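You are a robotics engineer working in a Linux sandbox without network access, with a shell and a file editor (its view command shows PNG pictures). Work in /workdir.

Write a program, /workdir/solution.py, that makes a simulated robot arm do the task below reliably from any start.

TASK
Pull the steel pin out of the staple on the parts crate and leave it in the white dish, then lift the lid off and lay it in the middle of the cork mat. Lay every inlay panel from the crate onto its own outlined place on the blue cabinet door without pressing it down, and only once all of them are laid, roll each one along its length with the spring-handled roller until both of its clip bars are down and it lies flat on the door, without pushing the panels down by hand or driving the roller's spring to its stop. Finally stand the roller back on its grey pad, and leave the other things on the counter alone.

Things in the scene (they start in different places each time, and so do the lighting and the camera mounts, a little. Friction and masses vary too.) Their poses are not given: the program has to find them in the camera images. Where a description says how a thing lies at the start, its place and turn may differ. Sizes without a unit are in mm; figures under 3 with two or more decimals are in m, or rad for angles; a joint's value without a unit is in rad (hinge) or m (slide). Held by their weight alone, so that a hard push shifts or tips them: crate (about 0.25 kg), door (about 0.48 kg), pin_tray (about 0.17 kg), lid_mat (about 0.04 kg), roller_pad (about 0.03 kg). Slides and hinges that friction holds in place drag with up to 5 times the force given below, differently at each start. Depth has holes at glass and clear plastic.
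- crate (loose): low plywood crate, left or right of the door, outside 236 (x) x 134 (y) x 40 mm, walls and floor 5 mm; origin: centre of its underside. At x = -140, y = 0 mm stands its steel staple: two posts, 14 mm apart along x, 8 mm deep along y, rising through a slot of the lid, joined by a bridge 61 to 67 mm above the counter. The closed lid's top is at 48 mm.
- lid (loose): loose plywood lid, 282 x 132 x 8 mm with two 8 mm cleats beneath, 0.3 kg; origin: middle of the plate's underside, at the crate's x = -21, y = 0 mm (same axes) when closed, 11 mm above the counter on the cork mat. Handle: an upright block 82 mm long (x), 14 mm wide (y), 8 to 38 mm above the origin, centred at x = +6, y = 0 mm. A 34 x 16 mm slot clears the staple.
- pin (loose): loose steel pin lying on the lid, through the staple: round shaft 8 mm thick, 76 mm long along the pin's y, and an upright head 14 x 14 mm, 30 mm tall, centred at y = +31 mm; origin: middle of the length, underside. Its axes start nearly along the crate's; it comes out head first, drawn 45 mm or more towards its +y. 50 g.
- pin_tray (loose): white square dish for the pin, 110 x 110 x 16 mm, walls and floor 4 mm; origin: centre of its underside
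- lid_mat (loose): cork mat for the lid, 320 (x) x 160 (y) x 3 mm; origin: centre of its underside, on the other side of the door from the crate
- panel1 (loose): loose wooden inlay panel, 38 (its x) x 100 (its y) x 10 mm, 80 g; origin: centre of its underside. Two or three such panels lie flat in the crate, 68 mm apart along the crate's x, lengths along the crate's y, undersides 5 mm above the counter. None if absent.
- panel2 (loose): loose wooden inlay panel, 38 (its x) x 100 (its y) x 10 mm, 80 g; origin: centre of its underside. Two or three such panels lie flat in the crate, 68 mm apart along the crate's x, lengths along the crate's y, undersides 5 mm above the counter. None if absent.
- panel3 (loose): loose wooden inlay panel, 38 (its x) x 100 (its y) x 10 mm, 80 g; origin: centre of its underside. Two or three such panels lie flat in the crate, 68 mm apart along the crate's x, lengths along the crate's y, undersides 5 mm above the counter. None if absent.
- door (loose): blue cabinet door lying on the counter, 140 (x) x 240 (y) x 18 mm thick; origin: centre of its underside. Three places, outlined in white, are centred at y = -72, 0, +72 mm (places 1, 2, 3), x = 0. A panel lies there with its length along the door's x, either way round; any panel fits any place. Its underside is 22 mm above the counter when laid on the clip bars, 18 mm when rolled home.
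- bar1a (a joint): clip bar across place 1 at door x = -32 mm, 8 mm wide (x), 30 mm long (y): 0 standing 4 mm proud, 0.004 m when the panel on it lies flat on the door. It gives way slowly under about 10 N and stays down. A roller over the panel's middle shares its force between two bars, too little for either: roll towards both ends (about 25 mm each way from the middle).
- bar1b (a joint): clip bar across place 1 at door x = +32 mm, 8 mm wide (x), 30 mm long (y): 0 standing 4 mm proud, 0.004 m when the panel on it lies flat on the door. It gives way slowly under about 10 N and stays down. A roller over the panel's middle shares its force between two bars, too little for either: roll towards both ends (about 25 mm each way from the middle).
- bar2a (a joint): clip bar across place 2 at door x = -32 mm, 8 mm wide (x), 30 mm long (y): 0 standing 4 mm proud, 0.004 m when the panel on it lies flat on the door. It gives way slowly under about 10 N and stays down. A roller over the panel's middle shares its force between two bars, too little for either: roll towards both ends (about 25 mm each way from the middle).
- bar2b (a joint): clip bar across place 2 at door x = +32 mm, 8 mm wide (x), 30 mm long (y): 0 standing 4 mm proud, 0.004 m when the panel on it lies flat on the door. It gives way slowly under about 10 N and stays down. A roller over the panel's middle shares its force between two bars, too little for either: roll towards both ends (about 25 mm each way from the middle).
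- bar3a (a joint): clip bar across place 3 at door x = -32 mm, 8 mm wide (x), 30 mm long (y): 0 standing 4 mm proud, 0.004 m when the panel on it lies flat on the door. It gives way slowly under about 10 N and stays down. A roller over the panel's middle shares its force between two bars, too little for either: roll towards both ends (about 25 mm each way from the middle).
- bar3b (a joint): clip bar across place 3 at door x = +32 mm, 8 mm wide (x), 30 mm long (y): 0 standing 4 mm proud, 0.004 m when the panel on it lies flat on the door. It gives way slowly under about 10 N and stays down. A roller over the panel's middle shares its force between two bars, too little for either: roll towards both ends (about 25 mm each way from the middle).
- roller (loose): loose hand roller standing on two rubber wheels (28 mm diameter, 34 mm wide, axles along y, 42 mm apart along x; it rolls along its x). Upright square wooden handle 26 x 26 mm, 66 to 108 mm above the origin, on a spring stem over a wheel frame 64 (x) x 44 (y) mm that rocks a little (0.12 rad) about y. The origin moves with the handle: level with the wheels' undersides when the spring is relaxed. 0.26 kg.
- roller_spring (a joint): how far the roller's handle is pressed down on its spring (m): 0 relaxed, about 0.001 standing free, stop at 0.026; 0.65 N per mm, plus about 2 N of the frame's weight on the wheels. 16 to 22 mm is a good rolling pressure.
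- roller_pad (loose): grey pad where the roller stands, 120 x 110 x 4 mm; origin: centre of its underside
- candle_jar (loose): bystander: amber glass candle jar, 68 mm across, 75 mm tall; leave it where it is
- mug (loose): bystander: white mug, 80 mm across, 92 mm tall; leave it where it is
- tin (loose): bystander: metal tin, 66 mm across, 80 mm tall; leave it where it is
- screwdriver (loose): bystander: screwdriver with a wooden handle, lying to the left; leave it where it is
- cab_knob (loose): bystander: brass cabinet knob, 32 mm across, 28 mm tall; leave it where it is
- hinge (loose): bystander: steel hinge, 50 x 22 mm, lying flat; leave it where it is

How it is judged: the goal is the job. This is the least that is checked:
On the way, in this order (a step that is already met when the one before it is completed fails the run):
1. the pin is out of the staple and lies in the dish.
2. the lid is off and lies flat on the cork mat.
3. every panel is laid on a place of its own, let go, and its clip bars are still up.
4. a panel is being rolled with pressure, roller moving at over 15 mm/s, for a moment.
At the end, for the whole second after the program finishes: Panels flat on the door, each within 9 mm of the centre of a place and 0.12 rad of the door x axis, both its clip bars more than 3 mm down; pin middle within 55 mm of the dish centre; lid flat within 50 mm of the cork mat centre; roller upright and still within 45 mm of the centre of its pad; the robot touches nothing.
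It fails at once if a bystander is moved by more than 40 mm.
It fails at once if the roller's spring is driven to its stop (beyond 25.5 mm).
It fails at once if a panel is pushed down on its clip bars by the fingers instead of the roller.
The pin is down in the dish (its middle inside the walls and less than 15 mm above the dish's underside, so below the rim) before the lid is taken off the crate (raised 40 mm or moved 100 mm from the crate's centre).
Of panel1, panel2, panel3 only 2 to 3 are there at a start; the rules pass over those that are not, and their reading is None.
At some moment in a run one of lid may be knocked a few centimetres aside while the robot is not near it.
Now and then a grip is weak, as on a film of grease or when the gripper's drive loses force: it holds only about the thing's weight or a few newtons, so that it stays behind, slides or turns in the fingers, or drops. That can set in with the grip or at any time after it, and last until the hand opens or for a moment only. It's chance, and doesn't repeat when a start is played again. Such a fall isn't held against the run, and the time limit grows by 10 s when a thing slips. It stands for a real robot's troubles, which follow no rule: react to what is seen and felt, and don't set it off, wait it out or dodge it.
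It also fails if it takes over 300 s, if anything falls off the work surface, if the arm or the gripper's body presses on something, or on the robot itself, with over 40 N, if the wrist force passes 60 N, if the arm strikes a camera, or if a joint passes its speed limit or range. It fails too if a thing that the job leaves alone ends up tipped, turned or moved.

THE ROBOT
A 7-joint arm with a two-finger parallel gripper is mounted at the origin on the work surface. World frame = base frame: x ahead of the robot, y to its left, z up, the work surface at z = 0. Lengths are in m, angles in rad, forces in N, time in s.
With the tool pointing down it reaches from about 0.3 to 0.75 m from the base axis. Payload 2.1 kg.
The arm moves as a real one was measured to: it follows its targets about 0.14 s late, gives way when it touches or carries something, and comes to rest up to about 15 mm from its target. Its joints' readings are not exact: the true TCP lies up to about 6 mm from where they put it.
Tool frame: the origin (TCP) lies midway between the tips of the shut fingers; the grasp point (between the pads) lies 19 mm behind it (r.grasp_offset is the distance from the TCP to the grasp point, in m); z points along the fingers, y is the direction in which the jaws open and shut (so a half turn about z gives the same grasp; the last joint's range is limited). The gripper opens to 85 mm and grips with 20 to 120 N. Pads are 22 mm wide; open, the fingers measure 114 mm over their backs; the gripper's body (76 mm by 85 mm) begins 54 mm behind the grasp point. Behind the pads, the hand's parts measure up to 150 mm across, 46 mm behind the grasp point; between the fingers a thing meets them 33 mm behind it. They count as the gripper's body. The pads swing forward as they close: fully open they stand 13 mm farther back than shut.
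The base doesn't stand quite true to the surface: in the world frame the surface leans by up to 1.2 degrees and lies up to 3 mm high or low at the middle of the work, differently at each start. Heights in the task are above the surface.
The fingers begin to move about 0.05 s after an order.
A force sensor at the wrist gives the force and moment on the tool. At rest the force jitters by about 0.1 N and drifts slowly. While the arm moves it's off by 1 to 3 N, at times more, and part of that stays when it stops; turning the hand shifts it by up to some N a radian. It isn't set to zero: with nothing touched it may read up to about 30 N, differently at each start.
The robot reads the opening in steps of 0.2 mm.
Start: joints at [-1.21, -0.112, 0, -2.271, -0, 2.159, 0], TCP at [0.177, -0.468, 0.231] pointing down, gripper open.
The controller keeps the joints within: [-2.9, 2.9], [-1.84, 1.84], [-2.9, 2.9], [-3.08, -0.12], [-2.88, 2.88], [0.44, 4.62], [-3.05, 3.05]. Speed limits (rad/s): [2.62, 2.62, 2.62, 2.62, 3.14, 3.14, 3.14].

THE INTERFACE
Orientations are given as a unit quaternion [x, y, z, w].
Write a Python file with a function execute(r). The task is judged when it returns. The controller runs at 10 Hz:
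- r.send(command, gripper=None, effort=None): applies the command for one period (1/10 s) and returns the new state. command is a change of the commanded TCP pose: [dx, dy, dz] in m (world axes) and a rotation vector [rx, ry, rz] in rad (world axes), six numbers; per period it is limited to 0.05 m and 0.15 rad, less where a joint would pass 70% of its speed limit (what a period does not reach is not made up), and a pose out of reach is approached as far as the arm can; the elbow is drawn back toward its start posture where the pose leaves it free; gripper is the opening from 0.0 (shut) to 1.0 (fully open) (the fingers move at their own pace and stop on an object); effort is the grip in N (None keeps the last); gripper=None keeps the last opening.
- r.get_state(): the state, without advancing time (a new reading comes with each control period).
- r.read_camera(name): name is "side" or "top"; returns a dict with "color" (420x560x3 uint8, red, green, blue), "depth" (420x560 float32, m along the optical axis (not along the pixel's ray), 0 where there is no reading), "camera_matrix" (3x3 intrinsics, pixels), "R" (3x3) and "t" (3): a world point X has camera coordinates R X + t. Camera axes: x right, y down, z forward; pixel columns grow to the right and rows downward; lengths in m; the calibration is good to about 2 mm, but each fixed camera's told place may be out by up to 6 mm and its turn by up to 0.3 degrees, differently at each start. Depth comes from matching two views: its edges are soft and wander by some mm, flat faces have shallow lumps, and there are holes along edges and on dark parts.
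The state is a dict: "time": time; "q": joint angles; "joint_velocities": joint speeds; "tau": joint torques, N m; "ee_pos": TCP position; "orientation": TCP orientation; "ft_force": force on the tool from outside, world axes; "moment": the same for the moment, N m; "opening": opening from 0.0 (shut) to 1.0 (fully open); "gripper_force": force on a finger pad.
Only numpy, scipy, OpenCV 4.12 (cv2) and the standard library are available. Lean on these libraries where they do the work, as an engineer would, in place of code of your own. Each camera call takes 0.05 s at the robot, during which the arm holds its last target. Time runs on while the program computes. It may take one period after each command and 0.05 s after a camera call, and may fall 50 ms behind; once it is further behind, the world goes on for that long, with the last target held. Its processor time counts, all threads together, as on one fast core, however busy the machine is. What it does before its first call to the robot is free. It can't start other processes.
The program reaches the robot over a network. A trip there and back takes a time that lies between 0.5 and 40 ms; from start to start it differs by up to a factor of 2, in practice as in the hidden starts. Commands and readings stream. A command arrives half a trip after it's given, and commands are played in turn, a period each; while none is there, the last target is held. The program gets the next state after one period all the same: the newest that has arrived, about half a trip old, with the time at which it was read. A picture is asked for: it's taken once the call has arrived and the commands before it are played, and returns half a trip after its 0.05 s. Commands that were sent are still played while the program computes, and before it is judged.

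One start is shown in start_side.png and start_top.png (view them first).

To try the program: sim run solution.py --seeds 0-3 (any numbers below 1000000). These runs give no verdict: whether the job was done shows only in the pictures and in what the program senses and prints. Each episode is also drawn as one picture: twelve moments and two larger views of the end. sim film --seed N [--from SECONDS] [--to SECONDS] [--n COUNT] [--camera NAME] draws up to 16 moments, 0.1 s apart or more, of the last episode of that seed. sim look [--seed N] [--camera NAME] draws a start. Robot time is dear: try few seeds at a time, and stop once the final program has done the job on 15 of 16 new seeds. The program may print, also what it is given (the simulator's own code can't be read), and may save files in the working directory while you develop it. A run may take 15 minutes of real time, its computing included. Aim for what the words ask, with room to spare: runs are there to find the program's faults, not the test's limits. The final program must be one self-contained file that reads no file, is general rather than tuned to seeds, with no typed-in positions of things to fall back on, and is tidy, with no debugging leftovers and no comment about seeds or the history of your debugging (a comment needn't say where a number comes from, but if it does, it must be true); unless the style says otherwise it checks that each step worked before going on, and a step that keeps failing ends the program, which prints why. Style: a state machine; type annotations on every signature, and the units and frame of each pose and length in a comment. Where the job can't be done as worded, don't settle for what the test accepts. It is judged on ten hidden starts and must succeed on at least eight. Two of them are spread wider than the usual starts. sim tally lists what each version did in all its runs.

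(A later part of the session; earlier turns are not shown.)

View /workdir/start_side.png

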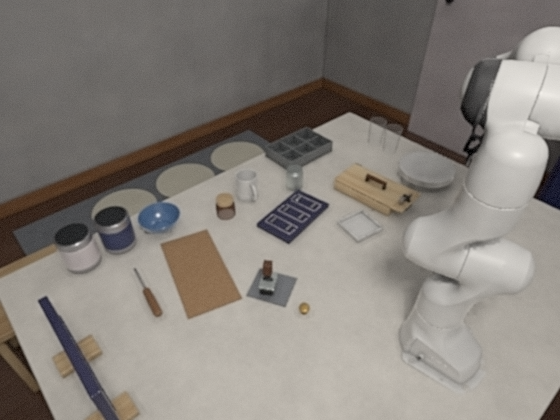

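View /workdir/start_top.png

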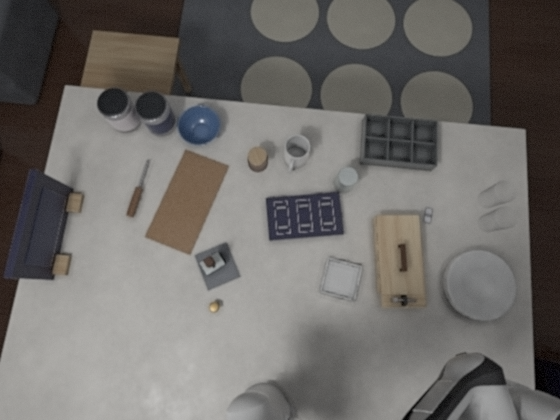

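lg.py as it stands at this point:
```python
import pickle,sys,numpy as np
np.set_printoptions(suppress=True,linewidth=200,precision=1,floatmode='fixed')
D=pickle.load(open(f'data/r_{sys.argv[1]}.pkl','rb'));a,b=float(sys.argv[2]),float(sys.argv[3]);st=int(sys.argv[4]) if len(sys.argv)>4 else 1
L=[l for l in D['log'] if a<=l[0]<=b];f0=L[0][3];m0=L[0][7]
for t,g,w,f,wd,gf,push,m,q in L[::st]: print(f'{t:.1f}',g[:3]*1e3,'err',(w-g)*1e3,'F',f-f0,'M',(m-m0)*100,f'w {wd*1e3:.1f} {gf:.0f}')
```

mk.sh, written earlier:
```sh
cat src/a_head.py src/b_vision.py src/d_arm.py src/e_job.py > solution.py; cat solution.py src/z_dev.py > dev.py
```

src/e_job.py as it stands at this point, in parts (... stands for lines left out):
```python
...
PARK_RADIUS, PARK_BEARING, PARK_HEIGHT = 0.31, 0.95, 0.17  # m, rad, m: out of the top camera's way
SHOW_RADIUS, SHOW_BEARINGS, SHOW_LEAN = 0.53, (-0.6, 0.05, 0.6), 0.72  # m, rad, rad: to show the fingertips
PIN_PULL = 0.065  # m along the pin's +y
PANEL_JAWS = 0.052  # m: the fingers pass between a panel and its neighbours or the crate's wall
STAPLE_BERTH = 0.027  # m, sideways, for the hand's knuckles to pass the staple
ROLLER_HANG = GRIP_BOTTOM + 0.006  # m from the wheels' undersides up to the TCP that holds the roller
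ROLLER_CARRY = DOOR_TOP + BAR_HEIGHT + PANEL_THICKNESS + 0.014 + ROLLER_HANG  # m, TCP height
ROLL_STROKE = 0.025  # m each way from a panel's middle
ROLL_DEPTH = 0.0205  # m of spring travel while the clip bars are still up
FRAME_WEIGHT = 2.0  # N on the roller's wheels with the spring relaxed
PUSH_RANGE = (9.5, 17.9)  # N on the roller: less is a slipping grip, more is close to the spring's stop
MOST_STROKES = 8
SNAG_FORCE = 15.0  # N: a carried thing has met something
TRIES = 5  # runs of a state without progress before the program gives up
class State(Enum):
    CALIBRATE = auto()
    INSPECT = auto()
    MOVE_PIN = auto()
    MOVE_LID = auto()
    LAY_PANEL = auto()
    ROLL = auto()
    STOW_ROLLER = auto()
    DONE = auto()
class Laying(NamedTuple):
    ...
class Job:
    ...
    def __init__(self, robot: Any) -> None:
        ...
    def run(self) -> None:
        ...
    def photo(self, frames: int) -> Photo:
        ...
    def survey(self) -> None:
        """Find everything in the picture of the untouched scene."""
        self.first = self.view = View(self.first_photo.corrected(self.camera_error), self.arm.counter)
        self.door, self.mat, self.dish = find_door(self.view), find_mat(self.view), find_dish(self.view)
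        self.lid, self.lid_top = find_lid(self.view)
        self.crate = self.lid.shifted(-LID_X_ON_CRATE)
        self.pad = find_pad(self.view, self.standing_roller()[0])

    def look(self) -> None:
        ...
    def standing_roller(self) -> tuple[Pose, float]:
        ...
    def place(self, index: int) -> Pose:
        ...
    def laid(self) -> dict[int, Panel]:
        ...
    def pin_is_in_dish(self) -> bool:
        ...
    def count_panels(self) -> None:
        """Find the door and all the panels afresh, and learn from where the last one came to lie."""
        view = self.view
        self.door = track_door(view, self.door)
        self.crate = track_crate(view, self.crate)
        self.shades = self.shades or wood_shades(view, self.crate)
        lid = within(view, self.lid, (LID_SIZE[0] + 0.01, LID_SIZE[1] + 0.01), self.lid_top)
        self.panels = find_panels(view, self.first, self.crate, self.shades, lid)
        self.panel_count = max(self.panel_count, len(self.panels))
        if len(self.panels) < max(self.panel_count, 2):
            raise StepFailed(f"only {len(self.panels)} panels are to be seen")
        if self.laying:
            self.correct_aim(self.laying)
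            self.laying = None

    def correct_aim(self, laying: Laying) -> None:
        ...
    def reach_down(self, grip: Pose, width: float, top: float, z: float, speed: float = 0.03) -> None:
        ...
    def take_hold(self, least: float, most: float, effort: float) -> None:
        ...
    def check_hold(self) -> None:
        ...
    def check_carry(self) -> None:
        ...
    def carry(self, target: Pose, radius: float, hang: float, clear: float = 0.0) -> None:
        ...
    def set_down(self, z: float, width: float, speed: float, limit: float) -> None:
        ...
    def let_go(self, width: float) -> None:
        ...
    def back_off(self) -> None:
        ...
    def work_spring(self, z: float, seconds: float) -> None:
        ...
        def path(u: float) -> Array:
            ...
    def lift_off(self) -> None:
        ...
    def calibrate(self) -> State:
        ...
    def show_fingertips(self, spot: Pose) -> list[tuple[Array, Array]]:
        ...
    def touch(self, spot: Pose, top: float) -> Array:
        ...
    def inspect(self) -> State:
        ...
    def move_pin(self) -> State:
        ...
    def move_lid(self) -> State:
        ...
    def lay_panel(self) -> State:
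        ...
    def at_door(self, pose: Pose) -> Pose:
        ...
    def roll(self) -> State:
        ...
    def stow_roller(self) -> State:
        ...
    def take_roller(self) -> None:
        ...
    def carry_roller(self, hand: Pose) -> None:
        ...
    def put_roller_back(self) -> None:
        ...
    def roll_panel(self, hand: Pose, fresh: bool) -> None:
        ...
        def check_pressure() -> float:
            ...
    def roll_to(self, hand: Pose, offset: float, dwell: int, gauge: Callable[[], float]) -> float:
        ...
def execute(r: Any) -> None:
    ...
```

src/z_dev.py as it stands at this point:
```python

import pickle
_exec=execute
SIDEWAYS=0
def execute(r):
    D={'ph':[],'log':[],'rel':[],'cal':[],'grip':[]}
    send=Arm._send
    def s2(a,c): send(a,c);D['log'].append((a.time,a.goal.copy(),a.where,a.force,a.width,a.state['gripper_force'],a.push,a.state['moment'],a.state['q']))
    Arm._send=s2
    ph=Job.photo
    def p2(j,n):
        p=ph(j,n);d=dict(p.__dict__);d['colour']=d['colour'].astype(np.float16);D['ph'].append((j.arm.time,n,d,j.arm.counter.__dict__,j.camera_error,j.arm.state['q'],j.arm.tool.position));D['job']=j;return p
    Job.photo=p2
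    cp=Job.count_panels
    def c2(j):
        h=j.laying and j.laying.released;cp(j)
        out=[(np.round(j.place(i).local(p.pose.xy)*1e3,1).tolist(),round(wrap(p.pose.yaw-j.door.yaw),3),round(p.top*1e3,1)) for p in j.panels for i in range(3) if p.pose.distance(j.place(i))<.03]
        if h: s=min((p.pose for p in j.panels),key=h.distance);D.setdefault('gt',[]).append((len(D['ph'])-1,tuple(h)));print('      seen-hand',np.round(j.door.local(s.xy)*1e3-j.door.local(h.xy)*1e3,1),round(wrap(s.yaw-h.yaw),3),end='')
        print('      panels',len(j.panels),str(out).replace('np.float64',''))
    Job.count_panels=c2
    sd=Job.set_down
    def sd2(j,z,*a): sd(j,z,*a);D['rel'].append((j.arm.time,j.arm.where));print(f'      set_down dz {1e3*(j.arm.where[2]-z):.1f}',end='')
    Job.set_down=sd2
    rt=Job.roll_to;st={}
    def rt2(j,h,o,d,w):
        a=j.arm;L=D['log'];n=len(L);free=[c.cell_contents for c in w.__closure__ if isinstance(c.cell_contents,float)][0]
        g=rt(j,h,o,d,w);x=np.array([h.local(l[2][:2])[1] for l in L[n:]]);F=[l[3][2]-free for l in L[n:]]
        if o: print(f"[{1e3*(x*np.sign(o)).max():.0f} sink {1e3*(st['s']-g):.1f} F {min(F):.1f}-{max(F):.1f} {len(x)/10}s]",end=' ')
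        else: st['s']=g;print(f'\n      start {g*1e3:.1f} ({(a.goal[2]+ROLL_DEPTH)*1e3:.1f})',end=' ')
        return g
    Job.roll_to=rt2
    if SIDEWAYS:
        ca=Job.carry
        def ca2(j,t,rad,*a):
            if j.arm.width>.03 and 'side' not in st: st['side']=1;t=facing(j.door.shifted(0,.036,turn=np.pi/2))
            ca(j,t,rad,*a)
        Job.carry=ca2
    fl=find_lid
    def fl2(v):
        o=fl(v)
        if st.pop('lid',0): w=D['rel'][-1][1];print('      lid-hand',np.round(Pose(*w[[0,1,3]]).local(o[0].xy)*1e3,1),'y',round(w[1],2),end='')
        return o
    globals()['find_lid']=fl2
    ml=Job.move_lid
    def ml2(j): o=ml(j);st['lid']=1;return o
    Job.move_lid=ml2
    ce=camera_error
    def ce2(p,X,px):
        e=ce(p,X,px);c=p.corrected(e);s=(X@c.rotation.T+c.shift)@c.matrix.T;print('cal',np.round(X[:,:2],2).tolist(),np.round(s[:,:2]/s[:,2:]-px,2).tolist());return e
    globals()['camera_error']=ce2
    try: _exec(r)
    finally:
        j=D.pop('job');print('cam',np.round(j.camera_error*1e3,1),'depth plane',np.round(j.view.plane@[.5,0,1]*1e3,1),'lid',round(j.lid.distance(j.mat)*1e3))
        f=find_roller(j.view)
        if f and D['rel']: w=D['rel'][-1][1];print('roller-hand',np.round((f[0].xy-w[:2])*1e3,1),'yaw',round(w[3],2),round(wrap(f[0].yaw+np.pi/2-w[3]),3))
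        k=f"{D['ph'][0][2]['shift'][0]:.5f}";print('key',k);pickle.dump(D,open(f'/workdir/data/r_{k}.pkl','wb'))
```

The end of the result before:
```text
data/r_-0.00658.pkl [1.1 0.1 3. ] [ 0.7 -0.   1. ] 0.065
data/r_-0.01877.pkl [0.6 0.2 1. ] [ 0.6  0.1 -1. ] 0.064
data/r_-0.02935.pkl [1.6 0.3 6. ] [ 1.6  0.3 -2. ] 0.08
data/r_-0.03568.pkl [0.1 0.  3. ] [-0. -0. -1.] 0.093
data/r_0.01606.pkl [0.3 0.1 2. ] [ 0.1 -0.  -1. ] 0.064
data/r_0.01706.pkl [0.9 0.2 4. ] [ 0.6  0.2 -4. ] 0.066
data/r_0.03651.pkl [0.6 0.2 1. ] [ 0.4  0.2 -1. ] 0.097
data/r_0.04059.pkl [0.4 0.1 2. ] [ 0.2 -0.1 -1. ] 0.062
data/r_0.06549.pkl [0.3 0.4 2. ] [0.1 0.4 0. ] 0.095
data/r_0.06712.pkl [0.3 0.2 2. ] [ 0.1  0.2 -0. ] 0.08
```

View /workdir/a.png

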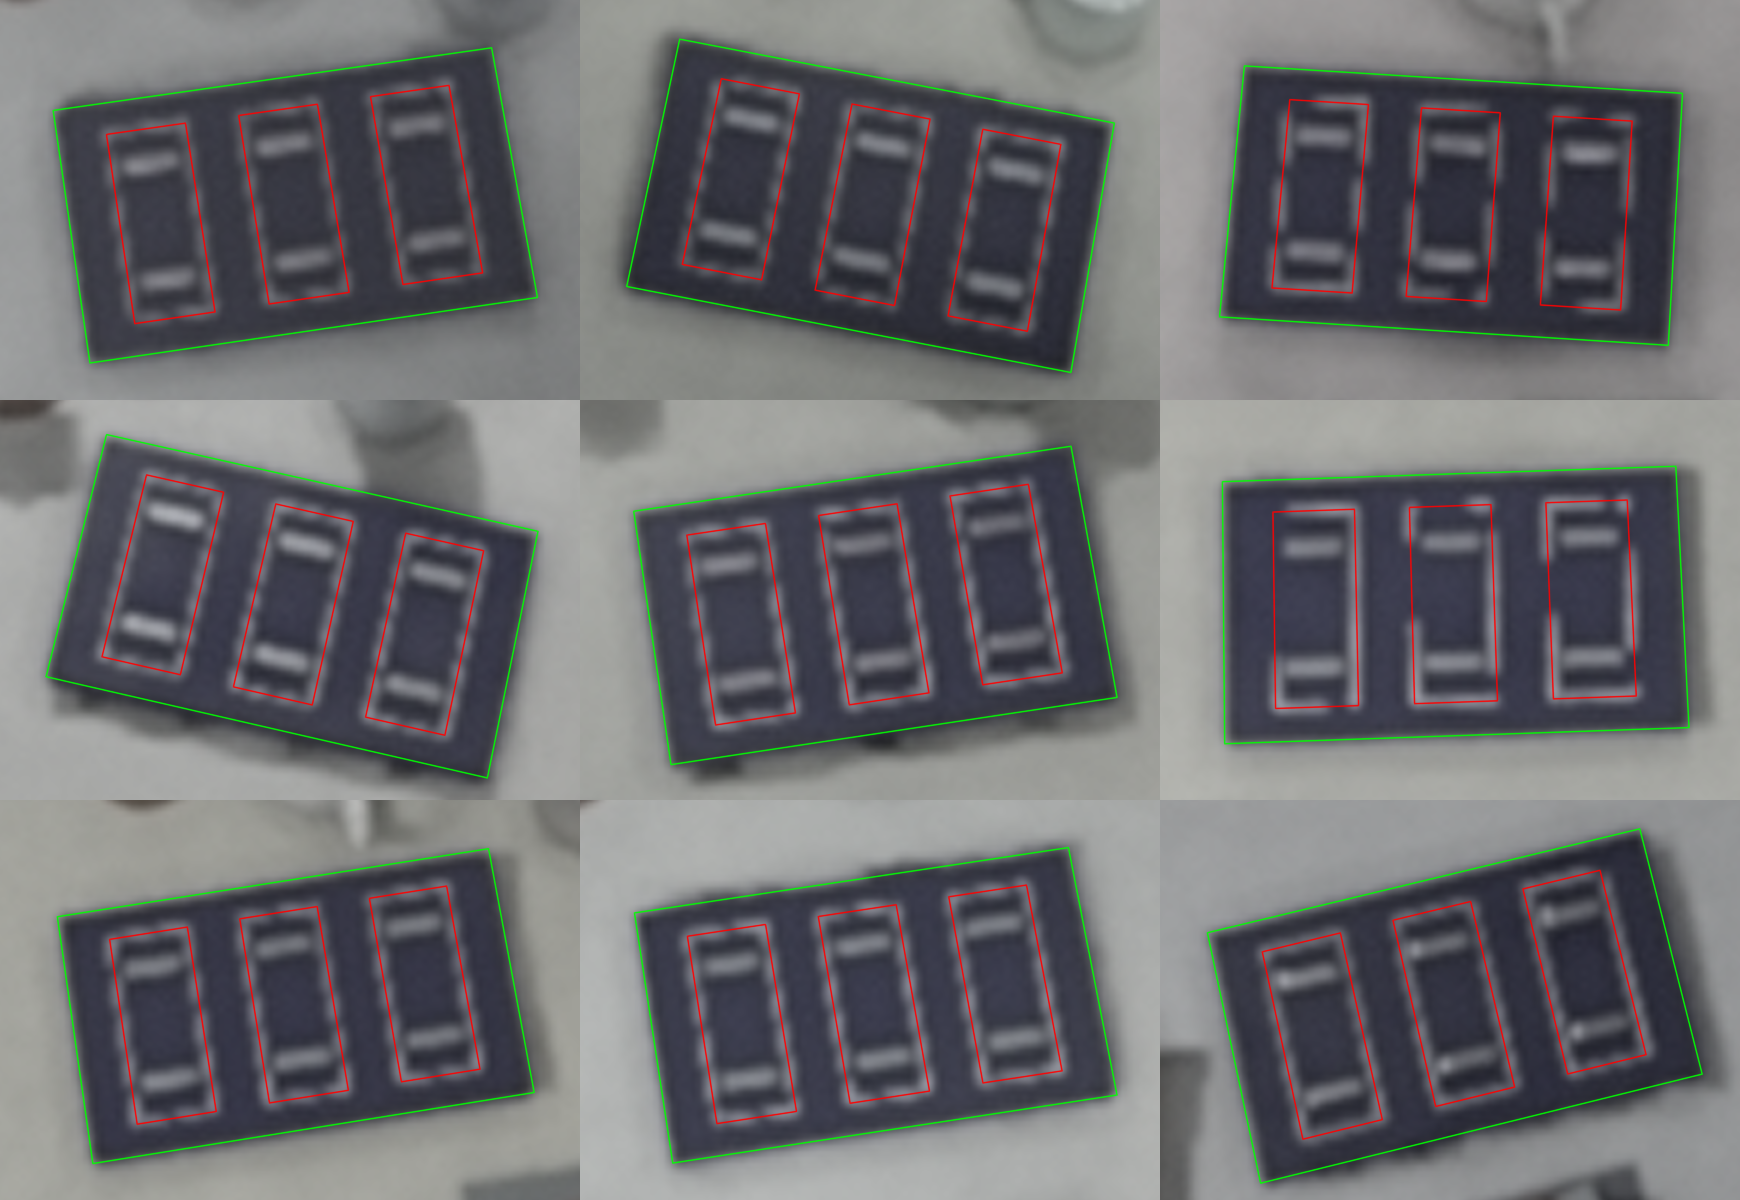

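```bash
cd /workdir && python3 - <<'E'
s=open('src/e_job.py').read()
s=s.replace("self.door = track_door(view, self.door)","self.door = track_door(view, self.door, self.first, self.first_door)")
s=s.replace("""        self.door, self.mat, self.dish = find_door(self.view), find_mat(self.view), find_dish(self.view)
""","""        self.first_door = self.door = find_door(self.view)
        self.mat, self.dish = find_mat(self.view), find_dish(self.view)
""")
open('src/e_job.py','w').write(s)
s=open('src/z_dev.py').read()
a=s.index("    if SIDEWAYS:");b=s.index("    fl=find_lid")
s=s[:a]+'''    todo=dict(DROPS)
    def wrapm(name):
        f=getattr(Job,name)
        def g(j): st['in']=name;st['n']=0;st['j']=j;return f(j)
        setattr(Job,name,g)
    for nme in('move_pin','move_lid','lay_panel','roll'): wrapm(nme)
    rs=r.send
    class RR:
        get_state=staticmethod(r.get_state);read_camera=staticmethod(r.read_camera)
        def send(self,c,gripper=None,effort=None):
            if st.get('in') in todo and st['j'].held_width:
                st['n']+=1;k=st['n']-todo[st['in']]
                if k>=0: gripper=(st['j'].held_width+.012)/.085
                if k==3: print('   DROP',st['in'],np.round(st['j'].arm.where,3));del todo[st['in']]
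            return rs(c,gripper=gripper,effort=effort)
    r=RR()
'''+s[b:]
s=s.replace("SIDEWAYS=0","DROPS={}")
open('src/z_dev.py','w').write(s)
E
sh mk.sh
sed "s/^DROPS={}/DROPS={'move_pin':30,'roll':14}/" dev.py > devA.py
sed "s/^DROPS={}/DROPS={'move_lid':6,'lay_panel':17}/" dev.py > devB.py
sim run devA.py --seeds 10-11 > A.txt 2>&1; sim run devB.py --seeds 12-13 > B.txt 2>&1; cat A.txt B.txt
```

```text
seed 10: ran (150.93 s, 0.27 s of it while the program computed)
  peaks (forces smoothed over 0.04 s; joint_speed as a share of its limit): {'wrist_N': 9.4, 'joint_speed': 0.48}
  printed:
    cal [[0.43, -0.35], [0.48, 0.02], [0.46, 0.31]] [[0.05, -0.21], [0.22, -0.02], [-0.28, 0.19]]
     27.9 s  next: MOVE_PIN
       DROP move_pin [0.439 0.311 0.137 1.296]
     36.7 s  MOVE_PIN failed: it slipped out of the fingers
     39.6 s  next: MOVE_PIN
          set_down dz -0.2 57.1 s  next: MOVE_LID
     62.5 s  MOVE_LID failed: the fingers met something 21 mm early
     65.5 s  next: MOVE_LID
          set_down dz 1.4      lid-hand [-2.2  0.3] y -0.29      panels 3 []
     83.4 s  next: LAY_PANEL
          set_down dz 1.0      seen-hand [ 0.3 -1.7] 0.003      panels 3 [([2.1, -1.4], (0.009), 31.2)]
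    100.3 s  next: LAY_PANEL
          set_down dz 1.1      seen-hand [-1.5 -1.7] 0.007      panels 3 [([1.8, -1.9], (0.01), 31.1), ([0.9, 0.1], (0.006), 30.5)]
    117.2 s  next: LAY_PANEL
          set_down dz 1.2      seen-hand [-0.1 -1.5] 0.014      panels 3 [([2.1, -1.6], (0.012), 31.1), ([0.0, 1.7], (0.018), 31.7), ([2.0, 0.1], (0.01), 29.3)]
    135.0 s  next: ROLL
       DROP roll [ 0.491  0.044  0.12  -0.861]
    143.2 s  ROLL failed: it slipped out of the fingers
    146.9 s  INSPECT failed: the roller is not standing upright
    147.8 s  INSPECT failed: the roller is not standing upright
    148.2 s  INSPECT failed: the roller is not standing upright
    148.7 s  INSPECT failed: the roller is not standing upright
    149.2 s  INSPECT failed: the roller is not standing upright
    Giving up: INSPECT keeps failing: the roller is not standing upright.
    cam [ 2.1  0.3  8.4  0.4 -1.1  4.7] depth plane 1.1 lid 1
    key -0.01477
seed 11: ran (73.51 s, 0.07 s of it while the program computed)
  peaks (forces smoothed over 0.04 s; joint_speed as a share of its limit): {'wrist_N': 23.96, 'joint_speed': 0.52}
  printed:
    cal [[0.34, -0.29], [0.53, 0.06], [0.44, 0.33]] [[-0.02, -0.05], [0.28, -0.07], [-0.25, 0.05]]
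     29.0 s  next: MOVE_PIN
       DROP move_pin [0.403 0.253 0.133 1.203]
     37.6 s  MOVE_PIN failed: it slipped out of the fingers
     40.7 s  next: MOVE_PIN
          set_down dz 54.8 54.4 s  next: MOVE_LID
          set_down dz 6.8      lid-hand [-0.3  2.3] y -0.3 69.5 s  INSPECT failed: the roller is not standing upright
     70.3 s  INSPECT failed: the roller is not standing upright
     70.8 s  INSPECT failed: the roller is not standing upright
     71.3 s  INSPECT failed: the roller is not standing upright
     71.8 s  INSPECT failed: the roller is not standing upright
    Giving up: INSPECT keeps failing: the roller is not standing upright.
    cam [ 6.4  0.2  6.1  0.8 -2.8  0.4] depth plane 3.1 lid 2
    key -0.01063
seed 10 drawn, picture: /workdir/pics/film_38_10.png
seed 11 drawn, picture: /workdir/pics/film_38_11.png
2 run
seed 12: ran (227.82 s, 0.6 s of it while the program computed)
  peaks (forces smoothed over 0.04 s; joint_speed as a share of its limit): {'wrist_N': 13.9, 'joint_speed': 0.43}
  printed:
    cal [[0.43, -0.3], [0.51, -0.04], [0.48, 0.25]] [[-0.01, -0.24], [0.36, -0.08], [-0.32, 0.28]]
     28.6 s  next: MOVE_PIN
          set_down dz -0.8 48.2 s  next: MOVE_LID
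       DROP move_lid [ 0.505 -0.237  0.121 -0.12 ]
     56.3 s  MOVE_LID failed: it slipped out of the fingers
     58.8 s  next: MOVE_LID
          set_down dz 5.4      lid-hand [ 0.1 -2. ] y 0.41      panels 3 []
     75.9 s  next: LAY_PANEL
       DROP lay_panel [ 0.521 -0.109  0.075 -1.151]
     86.2 s  LAY_PANEL failed: it slipped out of the fingers
          panels 3 []
     90.3 s  next: LAY_PANEL
          set_down dz 1.1      seen-hand [3.1 1.2] 0.007      panels 3 [([4.1, 0.2], (0.006), 29.6)]
    108.3 s  next: LAY_PANEL
          set_down dz 0.9      seen-hand [2.  0.9] -0.009      panels 3 [([3.2, -1.4], (-0.01), 29.0), ([3.6, -0.4], (0.008), 30.5)]
    126.0 s  next: LAY_PANEL
    133.4 s  LAY_PANEL failed: it slipped out of the fingers
          panels 3 [([3.5, -1.1], (-0.013), 28.4), ([4.1, 0.1], (0.005), 29.0)]
    137.4 s  next: LAY_PANEL
          set_down dz 0.2      seen-hand [2.3 0.3] -0.004      panels 3 [([3.1, -1.2], (-0.013), 29.4), ([4.3, -1.1], (-0.005), 30.0), ([3.9, 0.2], (0.009), 29.9)]
    152.6 s  next: ROLL
    
          start 103.0 (103.6) [24 sink 1.6 F 14.5-16.0 3.0s] [24 sink 3.9 F 13.1-14.6 3.8s] [24 sink 3.7 F 12.6-13.9 3.2s] [24 sink 4.4 F 12.0-13.1 3.2s] 
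          start 102.6 (102.9) [24 sink 2.2 F 14.3-16.1 3.0s] [24 sink 3.7 F 13.0-14.7 3.8s] [24 sink 3.7 F 12.6-13.8 3.2s] [24 sink 4.1 F 12.1-13.4 3.2s] 
          start 103.0 (103.5) [24 sink 2.5 F 14.1-16.4 3.0s] [24 sink 4.0 F 12.8-14.5 3.8s] [24 sink 3.7 F 12.7-14.0 3.2s] [24 sink 4.0 F 11.8-13.1 3.2s]       set_down dz 0.1      panels 3 [([3.4, -1.5], (-0.028), 25.2), ([4.3, -0.7], (-0.002), 26.8), ([4.4, -0.4], (-0.001), 26.6)]
    226.2 s  next: DONE
    cam [ 2.  -2.   7.7 -0.9 -1.2  4.8] depth plane 2.2 lid 3
    roller-hand [-2.8  1.2] yaw 1.43 0.004
    key 0.00315
seed 13: ran (195.22 s, 0.42 s of it while the program computed)
  peaks (forces smoothed over 0.04 s; joint_speed as a share of its limit): {'wrist_N': 13.08, 'joint_speed': 0.46}
  printed:
    cal [[0.44, -0.37], [0.52, 0.03], [0.43, 0.24]] [[0.06, -0.12], [0.05, 0.08], [-0.09, 0.03]]
     29.1 s  next: MOVE_PIN
          set_down dz 0.1 49.3 s  next: MOVE_LID
       DROP move_lid [ 0.516 -0.291  0.118 -0.08 ]
     57.9 s  MOVE_LID failed: it slipped out of the fingers
     60.9 s  next: MOVE_LID
          set_down dz 1.3      lid-hand [ 1.5 -4.2] y 0.38      panels 2 []
     78.2 s  next: LAY_PANEL
       DROP lay_panel [ 0.603 -0.108  0.05  -0.912]
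     88.8 s  LAY_PANEL failed: it slipped out of the fingers
          panels 2 []
     93.1 s  next: LAY_PANEL
          set_down dz 4.3      seen-hand [ 4.  -2.1] 0.033      panels 2 [([4.7, -2.2], (0.032), 29.3)]
    108.2 s  next: LAY_PANEL
          set_down dz 1.0      seen-hand [ 0.1 -0.9] -0.006      panels 2 [([1.8, 0.7], (-0.004), 29.4)]
    123.0 s  next: LAY_PANEL
          set_down dz 0.8      seen-hand [-1.8 -0.4] 0.016      panels 2 [([-0.9, -0.6], (0.016), 30.7), ([1.8, 0.4], (0.016), 29.4)]
    140.3 s  next: ROLL
    
          start 103.4 (103.8) [25 sink 3.2 F 13.8-15.8 2.8s] [24 sink 3.6 F 13.0-14.6 3.8s] [24 sink 4.0 F 12.5-13.8 3.2s] [24 sink 4.0 F 12.2-13.3 3.2s] 
          start 102.6 (103.2) [25 sink 2.8 F 13.2-15.4 2.8s] [25 sink 3.6 F 12.9-14.8 3.8s] [24 sink 3.8 F 12.3-13.6 3.2s] [24 sink 3.9 F 12.2-13.6 3.2s]       set_down dz 0.1      panels 2 [([-0.6, -0.4], (0.01), 26.1), ([2.5, 0.6], (-0.003), 26.7)]
    193.6 s  next: DONE
    cam [-0.1 -1.7  3.5 -0.9 -0.1  1.7] depth plane 4.9 lid 5
    roller-hand [-1.4  0.4] yaw -1.74 0.012
    key 0.02167
seed 12 drawn, picture: /workdir/pics/film_40_12.png
seed 13 drawn, picture: /workdir/pics/film_40_13.png
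2 run
```

View /workdir/pics/film_38_10.png

View /workdir/pics/film_38_11.png

```bash
cd /workdir && python3 lg.py -0.01063 44 68 3 | cut -c1-130;  python3 lg.py -0.01477 57 63 3 | cut -c1-130; cat vw.py
```

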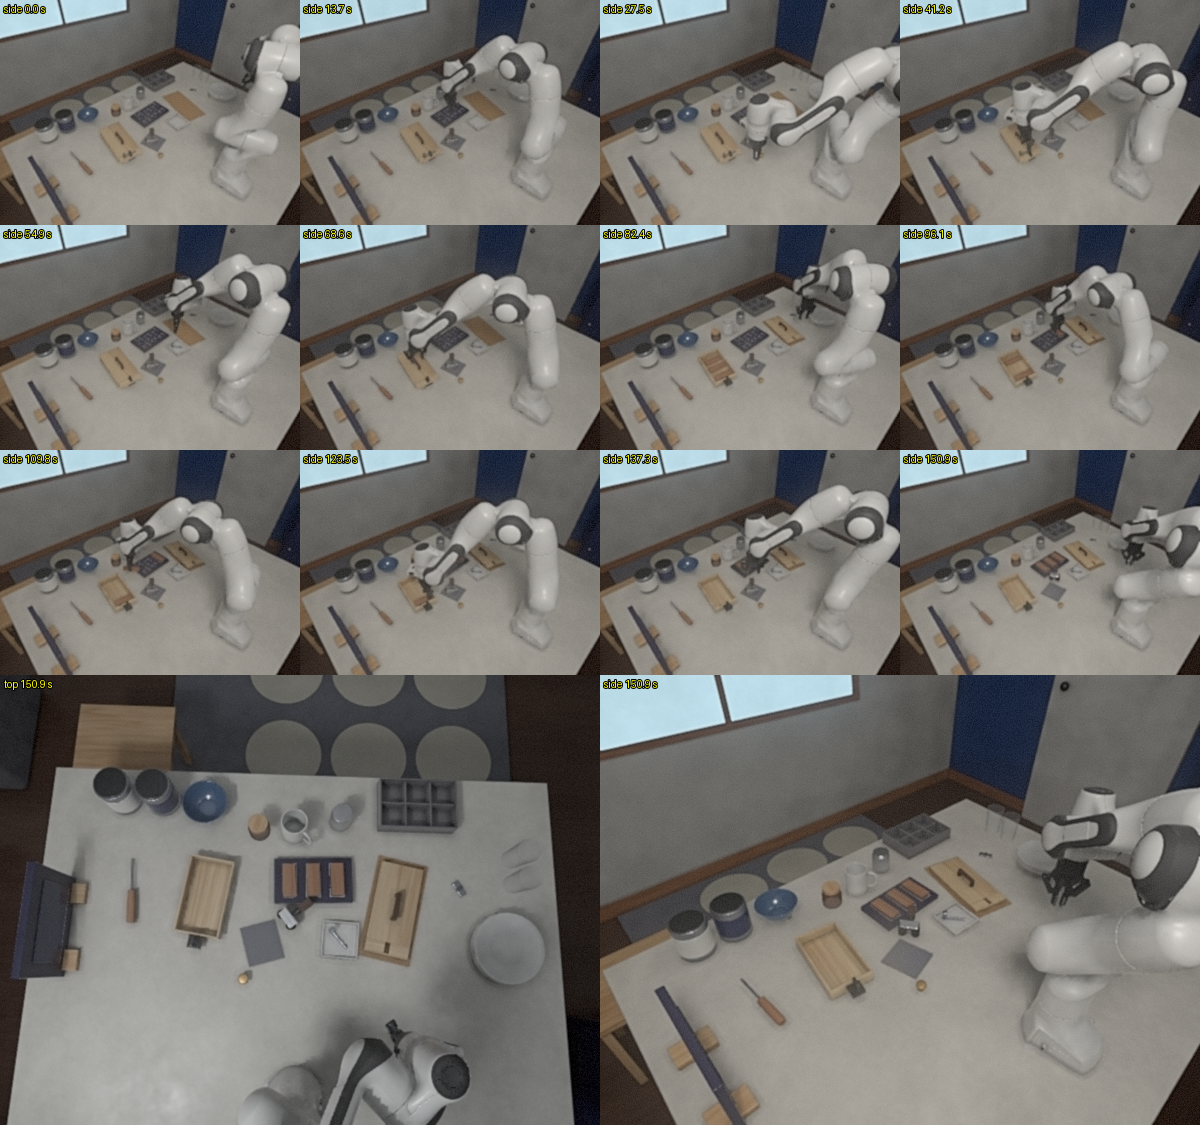

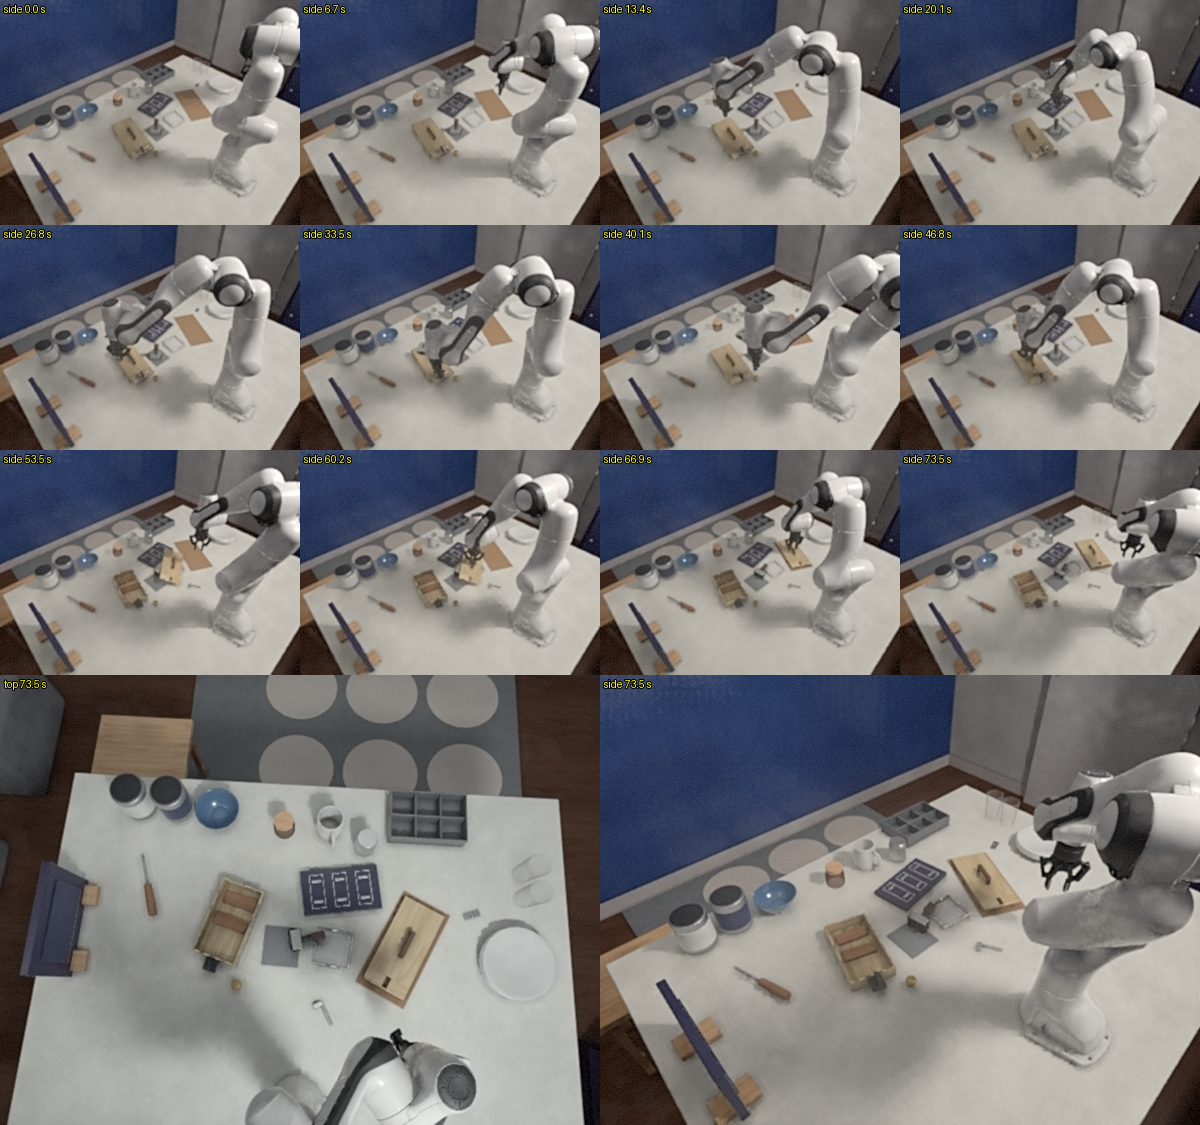

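```text
44.1 [482.8 242.4  87.2] err [1.0 1.7 0.1 2.8] F [0.0 0.0 0.0] M [0.0 0.0 0.0] w 33.9 0
44.4 [482.8 242.4  87.2] err [1.3 1.0 0.0 2.0] F [ 0.0 -0.0  0.1] M [-1.3  1.1 -0.3] w 33.9 0
44.7 [482.8 242.4  82.7] err [0.1 0.1 3.0 2.1] F [ 0.2 -0.2  0.5] M [-1.1  0.4 -0.4] w 33.9 0
45.0 [482.8 242.4  78.2] err [-1.1 -0.7  4.1  2.0] F [ 0.1 -0.2  0.4] M [-1.0  0.6  0.1] w 33.9 0
45.3 [482.8 242.4  73.7] err [-1.5 -1.1  2.8  1.9] F [-0.1 -0.2  0.4] M [-0.9 -0.3 -0.8] w 33.9 0
45.6 [482.8 242.4  69.2] err [-1.8 -1.2  2.5  2.1] F [ 0.4 -0.3  0.2] M [-0.1  0.1  0.3] w 33.9 0
45.9 [482.8 242.4  64.7] err [-1.1 -0.9  2.6  2.3] F [ 0.2 -0.0  0.2] M [-1.3  0.8  0.4] w 33.9 0
46.2 [482.8 242.4  60.2] err [-0.9 -0.8  2.6  2.4] F [0.7 0.3 0.4] M [-1.0  0.9  1.3] w 33.9 0
46.5 [482.8 242.4  58.2] err [-0.8 -0.8  0.5  2.6] F [ 0.1 -0.1  0.0] M [-0.7  0.5  0.2] w 33.9 0
46.8 [482.8 242.4  58.2] err [-0.4 -0.6  0.0  2.8] F [0.3 0.1 0.2] M [-1.3  0.4  0.4] w 21.3 0
47.1 [482.8 242.4  58.2] err [ 0.6 -0.3  0.4  0.9] F [-0.2 -0.3  1.1] M [15.3 33.4  5.1] w 12.5 59
47.4 [482.8 242.4  68.7] err [ 0.6 -0.3 -9.8  1.1] F [-0.7 -0.3 -0.5] M [22.6 37.7  4.4] w 12.5 59
47.7 [482.8 242.4 104.1] err [  1.5  -0.4 -30.2   0.9] F [-0.6 -0.3 -4.3] M [-1.9 -6.6  0.2] w 12.5 59
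48.0 [482.8 242.4 125.4] err [  3.9  -0.5 -14.0  -0.3] F [ 0.3  0.6 -3.0] M [-0.6 -7.0 -0.5] w 12.5 59
48.3 [479.4 218.3 125.4] err [ 5.4 16.4 -3.1 31.4] F [-0.0  0.6 -3.2] M [ 8.9 -3.4  0.8] w 12.5 59
48.6 [470.9 158.0 125.4] err [ 8.8 32.5 -8.9 69.0] F [-0.3  0.0 -4.2] M [ 8.9 -7.5 -1.5] w 12.5 59
48.9 [459.8  79.7 125.4] err [12.1 36.6 -6.9 82.0] F [-0.5 -0.7 -3.9] M [ 10.4 -19.1  -0.9] w 12.5 59
49.2 [448.7   1.4 125.4] err [ 8.2 34.4 -5.9 72.3] F [ 0.6 -1.5 -4.6] M [ -9.3 -13.3  -5.7] w 12.5 60
49.5 [440.2 -58.9 125.4] err [ 3.6 24.4 -5.3 45.7] F [-0.4 -1.0 -2.7] M [-12.8  -9.1  -4.7] w 12.5 60
49.8 [436.8 -83.0 125.4] err [-0.6  6.1 -5.0 10.7] F [-0.4 -1.5 -3.3] M [-17.6  -8.4  -2.7] w 12.5 60
50.1 [436.8 -83.0 104.1] err [-2.2 -0.2 13.1 -2.6] F [-0.6 -0.6 -2.4] M [-7.5 -9.8 -4.5] w 12.5 60
50.4 [436.8 -83.0  61.6] err [-3.2  2.8 23.6 -1.0] F [-1.0 -0.8 -3.0] M [-4.8 -8.7 -5.3] w 12.5 60
50.7 [436.8 -83.0  29.8] err [ 4.2  2.7 30.7  0.3] F [-3.2  0.3 16.9] M [93.2 55.3  9.3] w 12.5 64
51.0 [436.8 -83.0  27.0] err [ 9.0  4.7 32.8  1.6] F [-4.3 -0.4 20.3] M [101.1  60.0   9.6] w 12.5 65
51.3 [436.8 -83.0  59.4] err [8.4 3.5 1.8 2.5] F [-0.0  0.2  0.9] M [ 0.1 -4.5 -4.1] w 17.2 0
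51.6 [436.8 -83.0  59.4] err [2.5 2.8 0.4 4.4] F [-1.0 -0.3  0.2] M [ 1.1 -4.1 -6.4] w 28.1 0
51.9 [436.8 -83.0  79.0] err [  1.0   1.3 -17.6   4.2] F [-1.3 -0.3 -0.7] M [-0.2 -3.5 -4.2] w 28.1 0
52.2 [436.8 -83.0 118.1] err [  2.9   2.5 -27.3   5.5] F [ 0.4  0.1 -1.5] M [ 0.4 -6.1 -4.6] w 28.1 0
52.5 [436.8 -83.0 147.5] err [  3.4   2.9 -14.6   5.4] F [-1.2 -0.8 -0.5] M [-1.1 -5.8 -4.6] w 28.1 0
52.8 [430.0 -93.4 150.7] err [ 8.5 10.5 -0.4  2.5] F [-0.9 -0.3  0.8] M [ 2.8 -6.7 -4.0] w 28.1 0
53.1 [ 396.4 -136.5  153.8] err [23.5 24.7 -5.3 -1.5] F [-0.2 -0.6 -0.8] M [ 5.4 -9.9 -5.4] w 28.1 0
53.4 [ 339.9 -188.2  158.3] err [34.1 19.5 -6.2 -4.1] F [-0.9  0.2  1.9] M [-1.0 -8.8 -4.6] w 28.1 0
53.7 [ 273.1 -227.2  163.3] err [34.7  9.5 -4.9 -5.5] F [-1.0  0.9  1.0] M [-3.3 -5.2 -5.3] w 28.1 0
54.0 [ 214.9 -246.5  167.5] err [26.2  1.4 -3.6 -5.7] F [-0.6 -0.4 -0.8] M [-3.7 -2.6 -5.1] w 28.1 0
54.3 [ 182.7 -251.9  169.8] err [11.6 -1.1 -1.7 -5.5] F [-1.9 -0.6  0.2] M [-3.9  1.6 -5.8] w 28.1 0
54.8 [ 189.8 -250.8  169.3] err [-8.3  0.6  0.3 -1.8] F [-0.6 -1.1  0.7] M [-2.4 -3.1 -5.0] w 47.4 0
55.1 [ 232.9 -240.6  166.2] err [-30.4  -5.4   4.1  -3.8] F [-1.4 -0.1 -0.2] M [-2.0  4.0 -5.6] w 49.9 0
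55.4 [ 296.7 -212.6  161.7] err [-38.6 -15.2   6.6  -5.0] F [-3.3  0.3 -0.6] M [-2.4  0.7 -5.3] w 49.9 0
55.7 [ 361.7 -164.9  156.7] err [-36.5 -25.8   5.9  -3.2] F [ 0.7 -0.1  0.6] M [-3.2 -2.8 -5.0] w 49.9 0
56.0 [ 410.7 -110.4  152.5] err [-25.9 -27.1   3.4   0.9] F [-0.7  0.2 -0.5] M [ 1.2 -7.5 -5.5] w 49.9 0
56.3 [434.3 -74.7 150.2] err [-12.5 -14.5   0.4   5.5] F [-0.6  0.2  0.8] M [ 6.4 -9.3 -4.5] w 49.9 0
56.6 [436.0 -71.8 140.1] err [-2.7 -1.2  6.6  7.9] F [-0.7 -0.0  0.3] M [ 2.6 -3.8 -4.2] w 49.9 0
56.9 [436.0 -71.8 106.7] err [-0.8 -0.9 19.8  6.0] F [-1.7 -1.1  0.6] M [ 1.8 -3.8 -4.7] w 49.9 0
57.2 [436.0 -71.8  86.7] err [-2.2  0.7  5.9  3.4] F [-0.5 -0.7  0.4] M [ 0.6 -4.4 -4.4] w 49.9 0
57.5 [436.0 -71.8  86.7] err [-1.6  0.8 -2.9  2.7] F [-1.1  0.1  0.2] M [-0.0 -2.5 -5.3] w 49.9 0
57.8 [436.0 -71.8  86.7] err [ 2.0  0.0 -0.4  2.2] F [-0.7 -0.1  0.1] M [ 1.3 -6.3 -3.4] w 49.9 0
58.1 [436.0 -71.8  86.7] err [ 1.1 -0.4 -0.8  1.0] F [-0.8 -0.2  0.0] M [ 0.6 -4.2 -4.0] w 49.9 0
58.4 [436.0 -71.8  80.7] err [ 0.2 -0.6  4.4  0.1] F [-0.5 -0.1  0.5] M [-1.6 -2.6 -3.5] w 49.9 0
58.7 [436.0 -71.8  71.7] err [-1.0  0.1  6.7  1.4] F [-0.9 -0.6  0.6] M [ 0.1 -3.0 -4.9] w 49.9 0
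59.0 [436.0 -71.8  62.7] err [-1.3  0.1  4.8  2.0] F [-0.6  0.2 -0.2] M [-1.0 -4.9 -4.4] w 49.9 0
59.3 [436.0 -71.8  53.7] err [-2.1  0.4  4.7  2.1] F [-1.4  0.4  0.8] M [-0.7 -3.1 -3.5] w 49.9 0
59.6 [436.0 -71.8  52.7] err [-1.0  0.8 -0.5  2.5] F [-1.0 -0.1  0.3] M [ 0.7 -4.5 -2.9] w 49.9 0
59.9 [436.0 -71.8  52.7] err [-0.1  0.5 -0.6  2.6] F [-0.8 -0.4  0.5] M [ 1.0 -5.7 -4.0] w 45.3 0
60.2 [436.0 -71.8  52.7] err [ 0.2 -0.1 -0.5  2.3] F [-0.9 -1.0  0.6] M [-18.0  11.1  -3.6] w 21.3 0
60.5 [436.0 -71.8  52.7] err [ 6.1 -1.0  5.3  2.9] F [-1.3 -0.5  5.4] M [25.0  3.8 -2.1] w 12.5 94
60.8 [436.0 -71.8  61.6] err [ 5.8 -1.0 -3.6  2.7] F [-0.5  0.0  3.3] M [ 32.3 -16.3  -5.0] w 12.5 94
61.1 [436.0 -71.8  91.7] err [ -0.2  -0.2 -24.5   2.8] F [-0.5  0.1 -3.4] M [ 1.9 -2.7 -5.2] w 12.1 94
61.4 [436.0 -71.8 109.8] err [ -2.8  -1.6 -15.5   0.1] F [-0.1 -0.7 -1.8] M [ 0.5 -5.4 -4.7] w 12.1 94
61.7 [437.7 -95.2 109.8] err [ -3.6  15.3  -3.7 -33.3] F [-1.3  0.1 -3.2] M [10.2 -6.0 -5.0] w 12.1 94
62.0 [ 441.7 -150.9  109.8] err [ -5.6  34.3  -3.8 -58.3] F [ 0.7 -0.1 -3.4] M [ 9.8 -3.4 -3.3] w 12.1 94
62.3 [ 446.5 -217.3  109.8] err [ -7.0  34.3  -3.2 -66.0] F [-0.9 -0.1 -1.7] M [-0.6 -1.8 -1.6] w 12.1 94
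62.6 [ 450.5 -273.0  109.8] err [ -7.9  24.9  -3.4 -56.9] F [-0.1  0.7 -2.7] M [-6.8 -0.6 -1.6] w 12.1 94
62.9 [ 452.2 -296.3  109.8] err [ -5.9   6.3  -5.3 -22.8] F [-0.3 -0.7 -2.7] M [-10.8  -2.5  -0.8] w 12.1 94
63.2 [ 452.2 -296.3   89.9] err [-4.2  0.1  8.5 -3.6] F [-0.5 -0.7 -2.4] M [ 0.3  0.6 -1.7] w 12.1 94
63.5 [ 452.2 -296.3   56.8] err [-1.9  2.9 13.2  0.1] F [ 0.2 -0.4 -2.7] M [ 1.9 -1.5 -0.0] w 12.1 94
63.8 [ 452.2 -296.3   47.0] err [-4.6  3.1 -6.4 -0.2] F [ 0.1  0.0 -3.9] M [-1.3 -2.4 -0.4] w 12.1 94
64.1 [ 452.2 -296.3   41.0] err [-2.3  1.9 -1.0 -1.1] F [-0.1 -0.1 -3.2] M [-0.4 -0.9 -2.4] w 12.1 94
64.4 [ 452.2 -296.3   32.0] err [-0.3  0.9  7.7 -2.3] F [ 0.0 -0.1 -2.0] M [ 0.8  1.8 -1.0] w 12.1 94
64.7 [ 452.2 -296.3   30.0] err [-0.4  1.7  1.5 -2.6] F [-0.9  0.7  1.4] M [14.7 22.4 -0.1] w 11.5 97
65.0 [ 452.2 -296.3   30.0] err [-0.3  1.6  1.5 -3.5] F [-0.8  0.3  0.4] M [ 1.8 17.9  2.1] w 11.5 96
65.3 [ 452.2 -296.3   30.0] err [-0.2  1.5  1.5 -4.6] F [-0.6  0.3 -0.2] M [ 1.3 14.2  2.6] w 11.7 88
65.6 [ 452.2 -296.3   28.8] err [-0.2  1.5  2.7 -4.0] F [-0.7  0.3  0.8] M [ 9.7 18.9 -3.9] w 11.9 88
65.9 [ 452.2 -296.3   25.2] err [-0.0  1.3  6.3 -0.9] F [-1.5  1.1  3.8] M [32.1 43.2 -7.6] w 11.9 88
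66.2 [ 452.2 -296.3   31.4] err [ 0.2  0.9 -0.1  0.4] F [-0.1  0.3  0.1] M [-0.3  1.0 -0.9] w 16.6 0
66.5 [ 452.2 -296.3   31.4] err [ 0.8 -0.7  0.3  2.5] F [-0.4 -0.1  0.4] M [ 0.4 -1.0 -0.6] w 39.4 0
66.8 [ 452.2 -296.3   34.2] err [ 0.8 -0.7 -2.5  3.7] F [-0.2 -0.0  0.2] M [-1.2 -0.5 -2.4] w 40.0 0
67.1 [ 452.2 -296.3   67.1] err [  2.9  -1.3 -23.6   5.8] F [ 0.3  0.3 -0.8] M [-1.1  0.3 -3.1] w 40.0 0
67.4 [ 452.2 -296.3  114.4] err [  3.2  -0.0 -26.1   6.0] F [ 0.5 -0.1 -0.9] M [-0.4  0.2 -0.8] w 40.0 0
67.7 [ 452.2 -296.3  147.2] err [  5.5  -0.3 -11.3   6.7] F [0.6 0.4 1.5] M [-1.0 -1.3 -0.3] w 40.0 0
68.0 [ 440.6 -297.8  150.8] err [15.6 -0.3  1.1 19.8] F [1.5 0.2 0.2] M [-0.8 -5.2  0.5] w 40.0 0
57.0 [ 182.1 -252.2  169.9] err [12.9 -1.9  0.1 75.0] F [0.0 0.0 0.0] M [0.0 0.0 0.0] w 28.1 0
57.5 [ 188.6 -251.6  169.7] err [-4.7 -0.0  1.6 -2.1] F [-0.3 -0.8  1.2] M [ 2.5 -3.3  0.2] w 46.0 0
57.8 [ 228.9 -245.7  168.2] err [-30.1  -5.0   4.2 -30.6] F [-2.1 -1.1  0.8] M [ 1.8 -0.8  1.3] w 49.9 0
58.1 [ 295.6 -223.4  165.8] err [-43.7 -15.8   6.7 -50.2] F [-0.5 -0.3  0.4] M [-0.0 -2.6  1.6] w 49.9 0
58.4 [ 376.2 -172.6  162.7] err [-48.5 -32.8   6.8 -61.2] F [ 0.5 -2.6  2.5] M [-4.2 -5.7  5.6] w 49.9 0
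58.7 [452.5 -88.8 159.4] err [-43.0 -50.5   5.8 -64.6] F [-1.7 -0.5  0.9] M [-7.5 -7.6  8.6] w 49.9 0
59.0 [507.3  19.7 156.2] err [-28.2 -57.7   4.5 -66.8] F [-0.4 -1.9 -0.6] M [ -5.5 -12.0  10.3] w 49.9 0
59.3 [532.4 132.5 153.3] err [-12.6 -55.4   3.0 -53.3] F [-0.7 -0.8  0.2] M [ -6.8 -11.1  14.4] w 49.9 0
59.6 [534.1 224.6 151.2] err [ -3.3 -41.4   2.5 -35.7] F [ 2.2 -1.2  0.9] M [ -5.3 -11.5  18.2] w 49.9 0
59.9 [528.7 273.4 150.1] err [ -2.2 -16.6   0.8 -12.3] F [-0.2 -2.3  0.2] M [ -4.0 -10.0  20.8] w 49.9 0
60.2 [528.2 277.0 140.3] err [-4.3  2.0  7.5  5.7] F [-0.5 -1.2  1.6] M [-7.8 -5.8 21.6] w 49.9 0
60.5 [528.2 277.0 107.6] err [ 0.5 -2.5 20.1 -1.9] F [-0.4 -0.8  1.6] M [-12.7  -9.3  20.1] w 49.9 0
60.8 [528.2 277.0  87.9] err [-1.0 -2.0  5.1  2.0] F [-1.2 -2.0 -0.6] M [-12.0  -7.8  18.9] w 49.9 0
61.1 [528.2 277.0  87.9] err [-0.5 -2.4 -3.0  3.4] F [-0.5 -1.8  1.1] M [-10.9  -9.1  20.1] w 49.9 0
61.4 [528.2 277.0  87.9] err [ 2.7 -0.6 -0.7  6.7] F [-0.2 -1.8  1.1] M [-8.8 -9.0 19.8] w 49.9 0
61.7 [528.2 277.0  87.9] err [ 1.9 -0.3 -0.2 -5.8] F [-0.7 -2.1  0.7] M [-9.0 -9.2 19.9] w 49.9 0
62.0 [528.2 277.0  81.9] err [ 1.2 -1.6  4.7 -6.5] F [ 0.1 -2.0  0.7] M [-10.8  -7.0  20.2] w 49.9 0
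62.3 [528.2 277.0  72.9] err [-0.8 -1.5  6.8  3.3] F [-0.4 -1.8  1.2] M [-9.1 -6.6 20.4] w 49.9 0
62.6 [528.2 277.0  75.3] err [-0.7 -0.8 -0.1  1.1] F [-1.6 -1.6  4.4] M [ 7.5 35.4 24.5] w 49.9 2
62.9 [528.2 277.0  84.8] err [ 0.9 -2.0 -8.8 -1.4] F [ 0.1 -1.6  0.6] M [-11.4  -8.8  21.7] w 49.9 0
from t1 import *
D=pickle.load(open(f'data/r_{sys.argv[1]}.pkl','rb'));P=[p for p in D['ph'] if p[1]>1];T=[]
for tt in sys.argv[2:]:
    p=min(P,key=lambda p:abs(p[0]-float(tt)));d=dict(p[2]);d['colour']=d['colour'].astype(np.float32);im=big(Photo(**d))[450:1000,330:1380].copy();cv2.putText(im,f'{p[0]:.0f}',(5,25),0,.8,(0,255,0));T.append(im)
if len(T)%2:T.append(T[0]*0)
cv2.imwrite('a.png',np.vstack([np.hstack(T[i:i+2]) for i in range(0,len(T),2)]))
```

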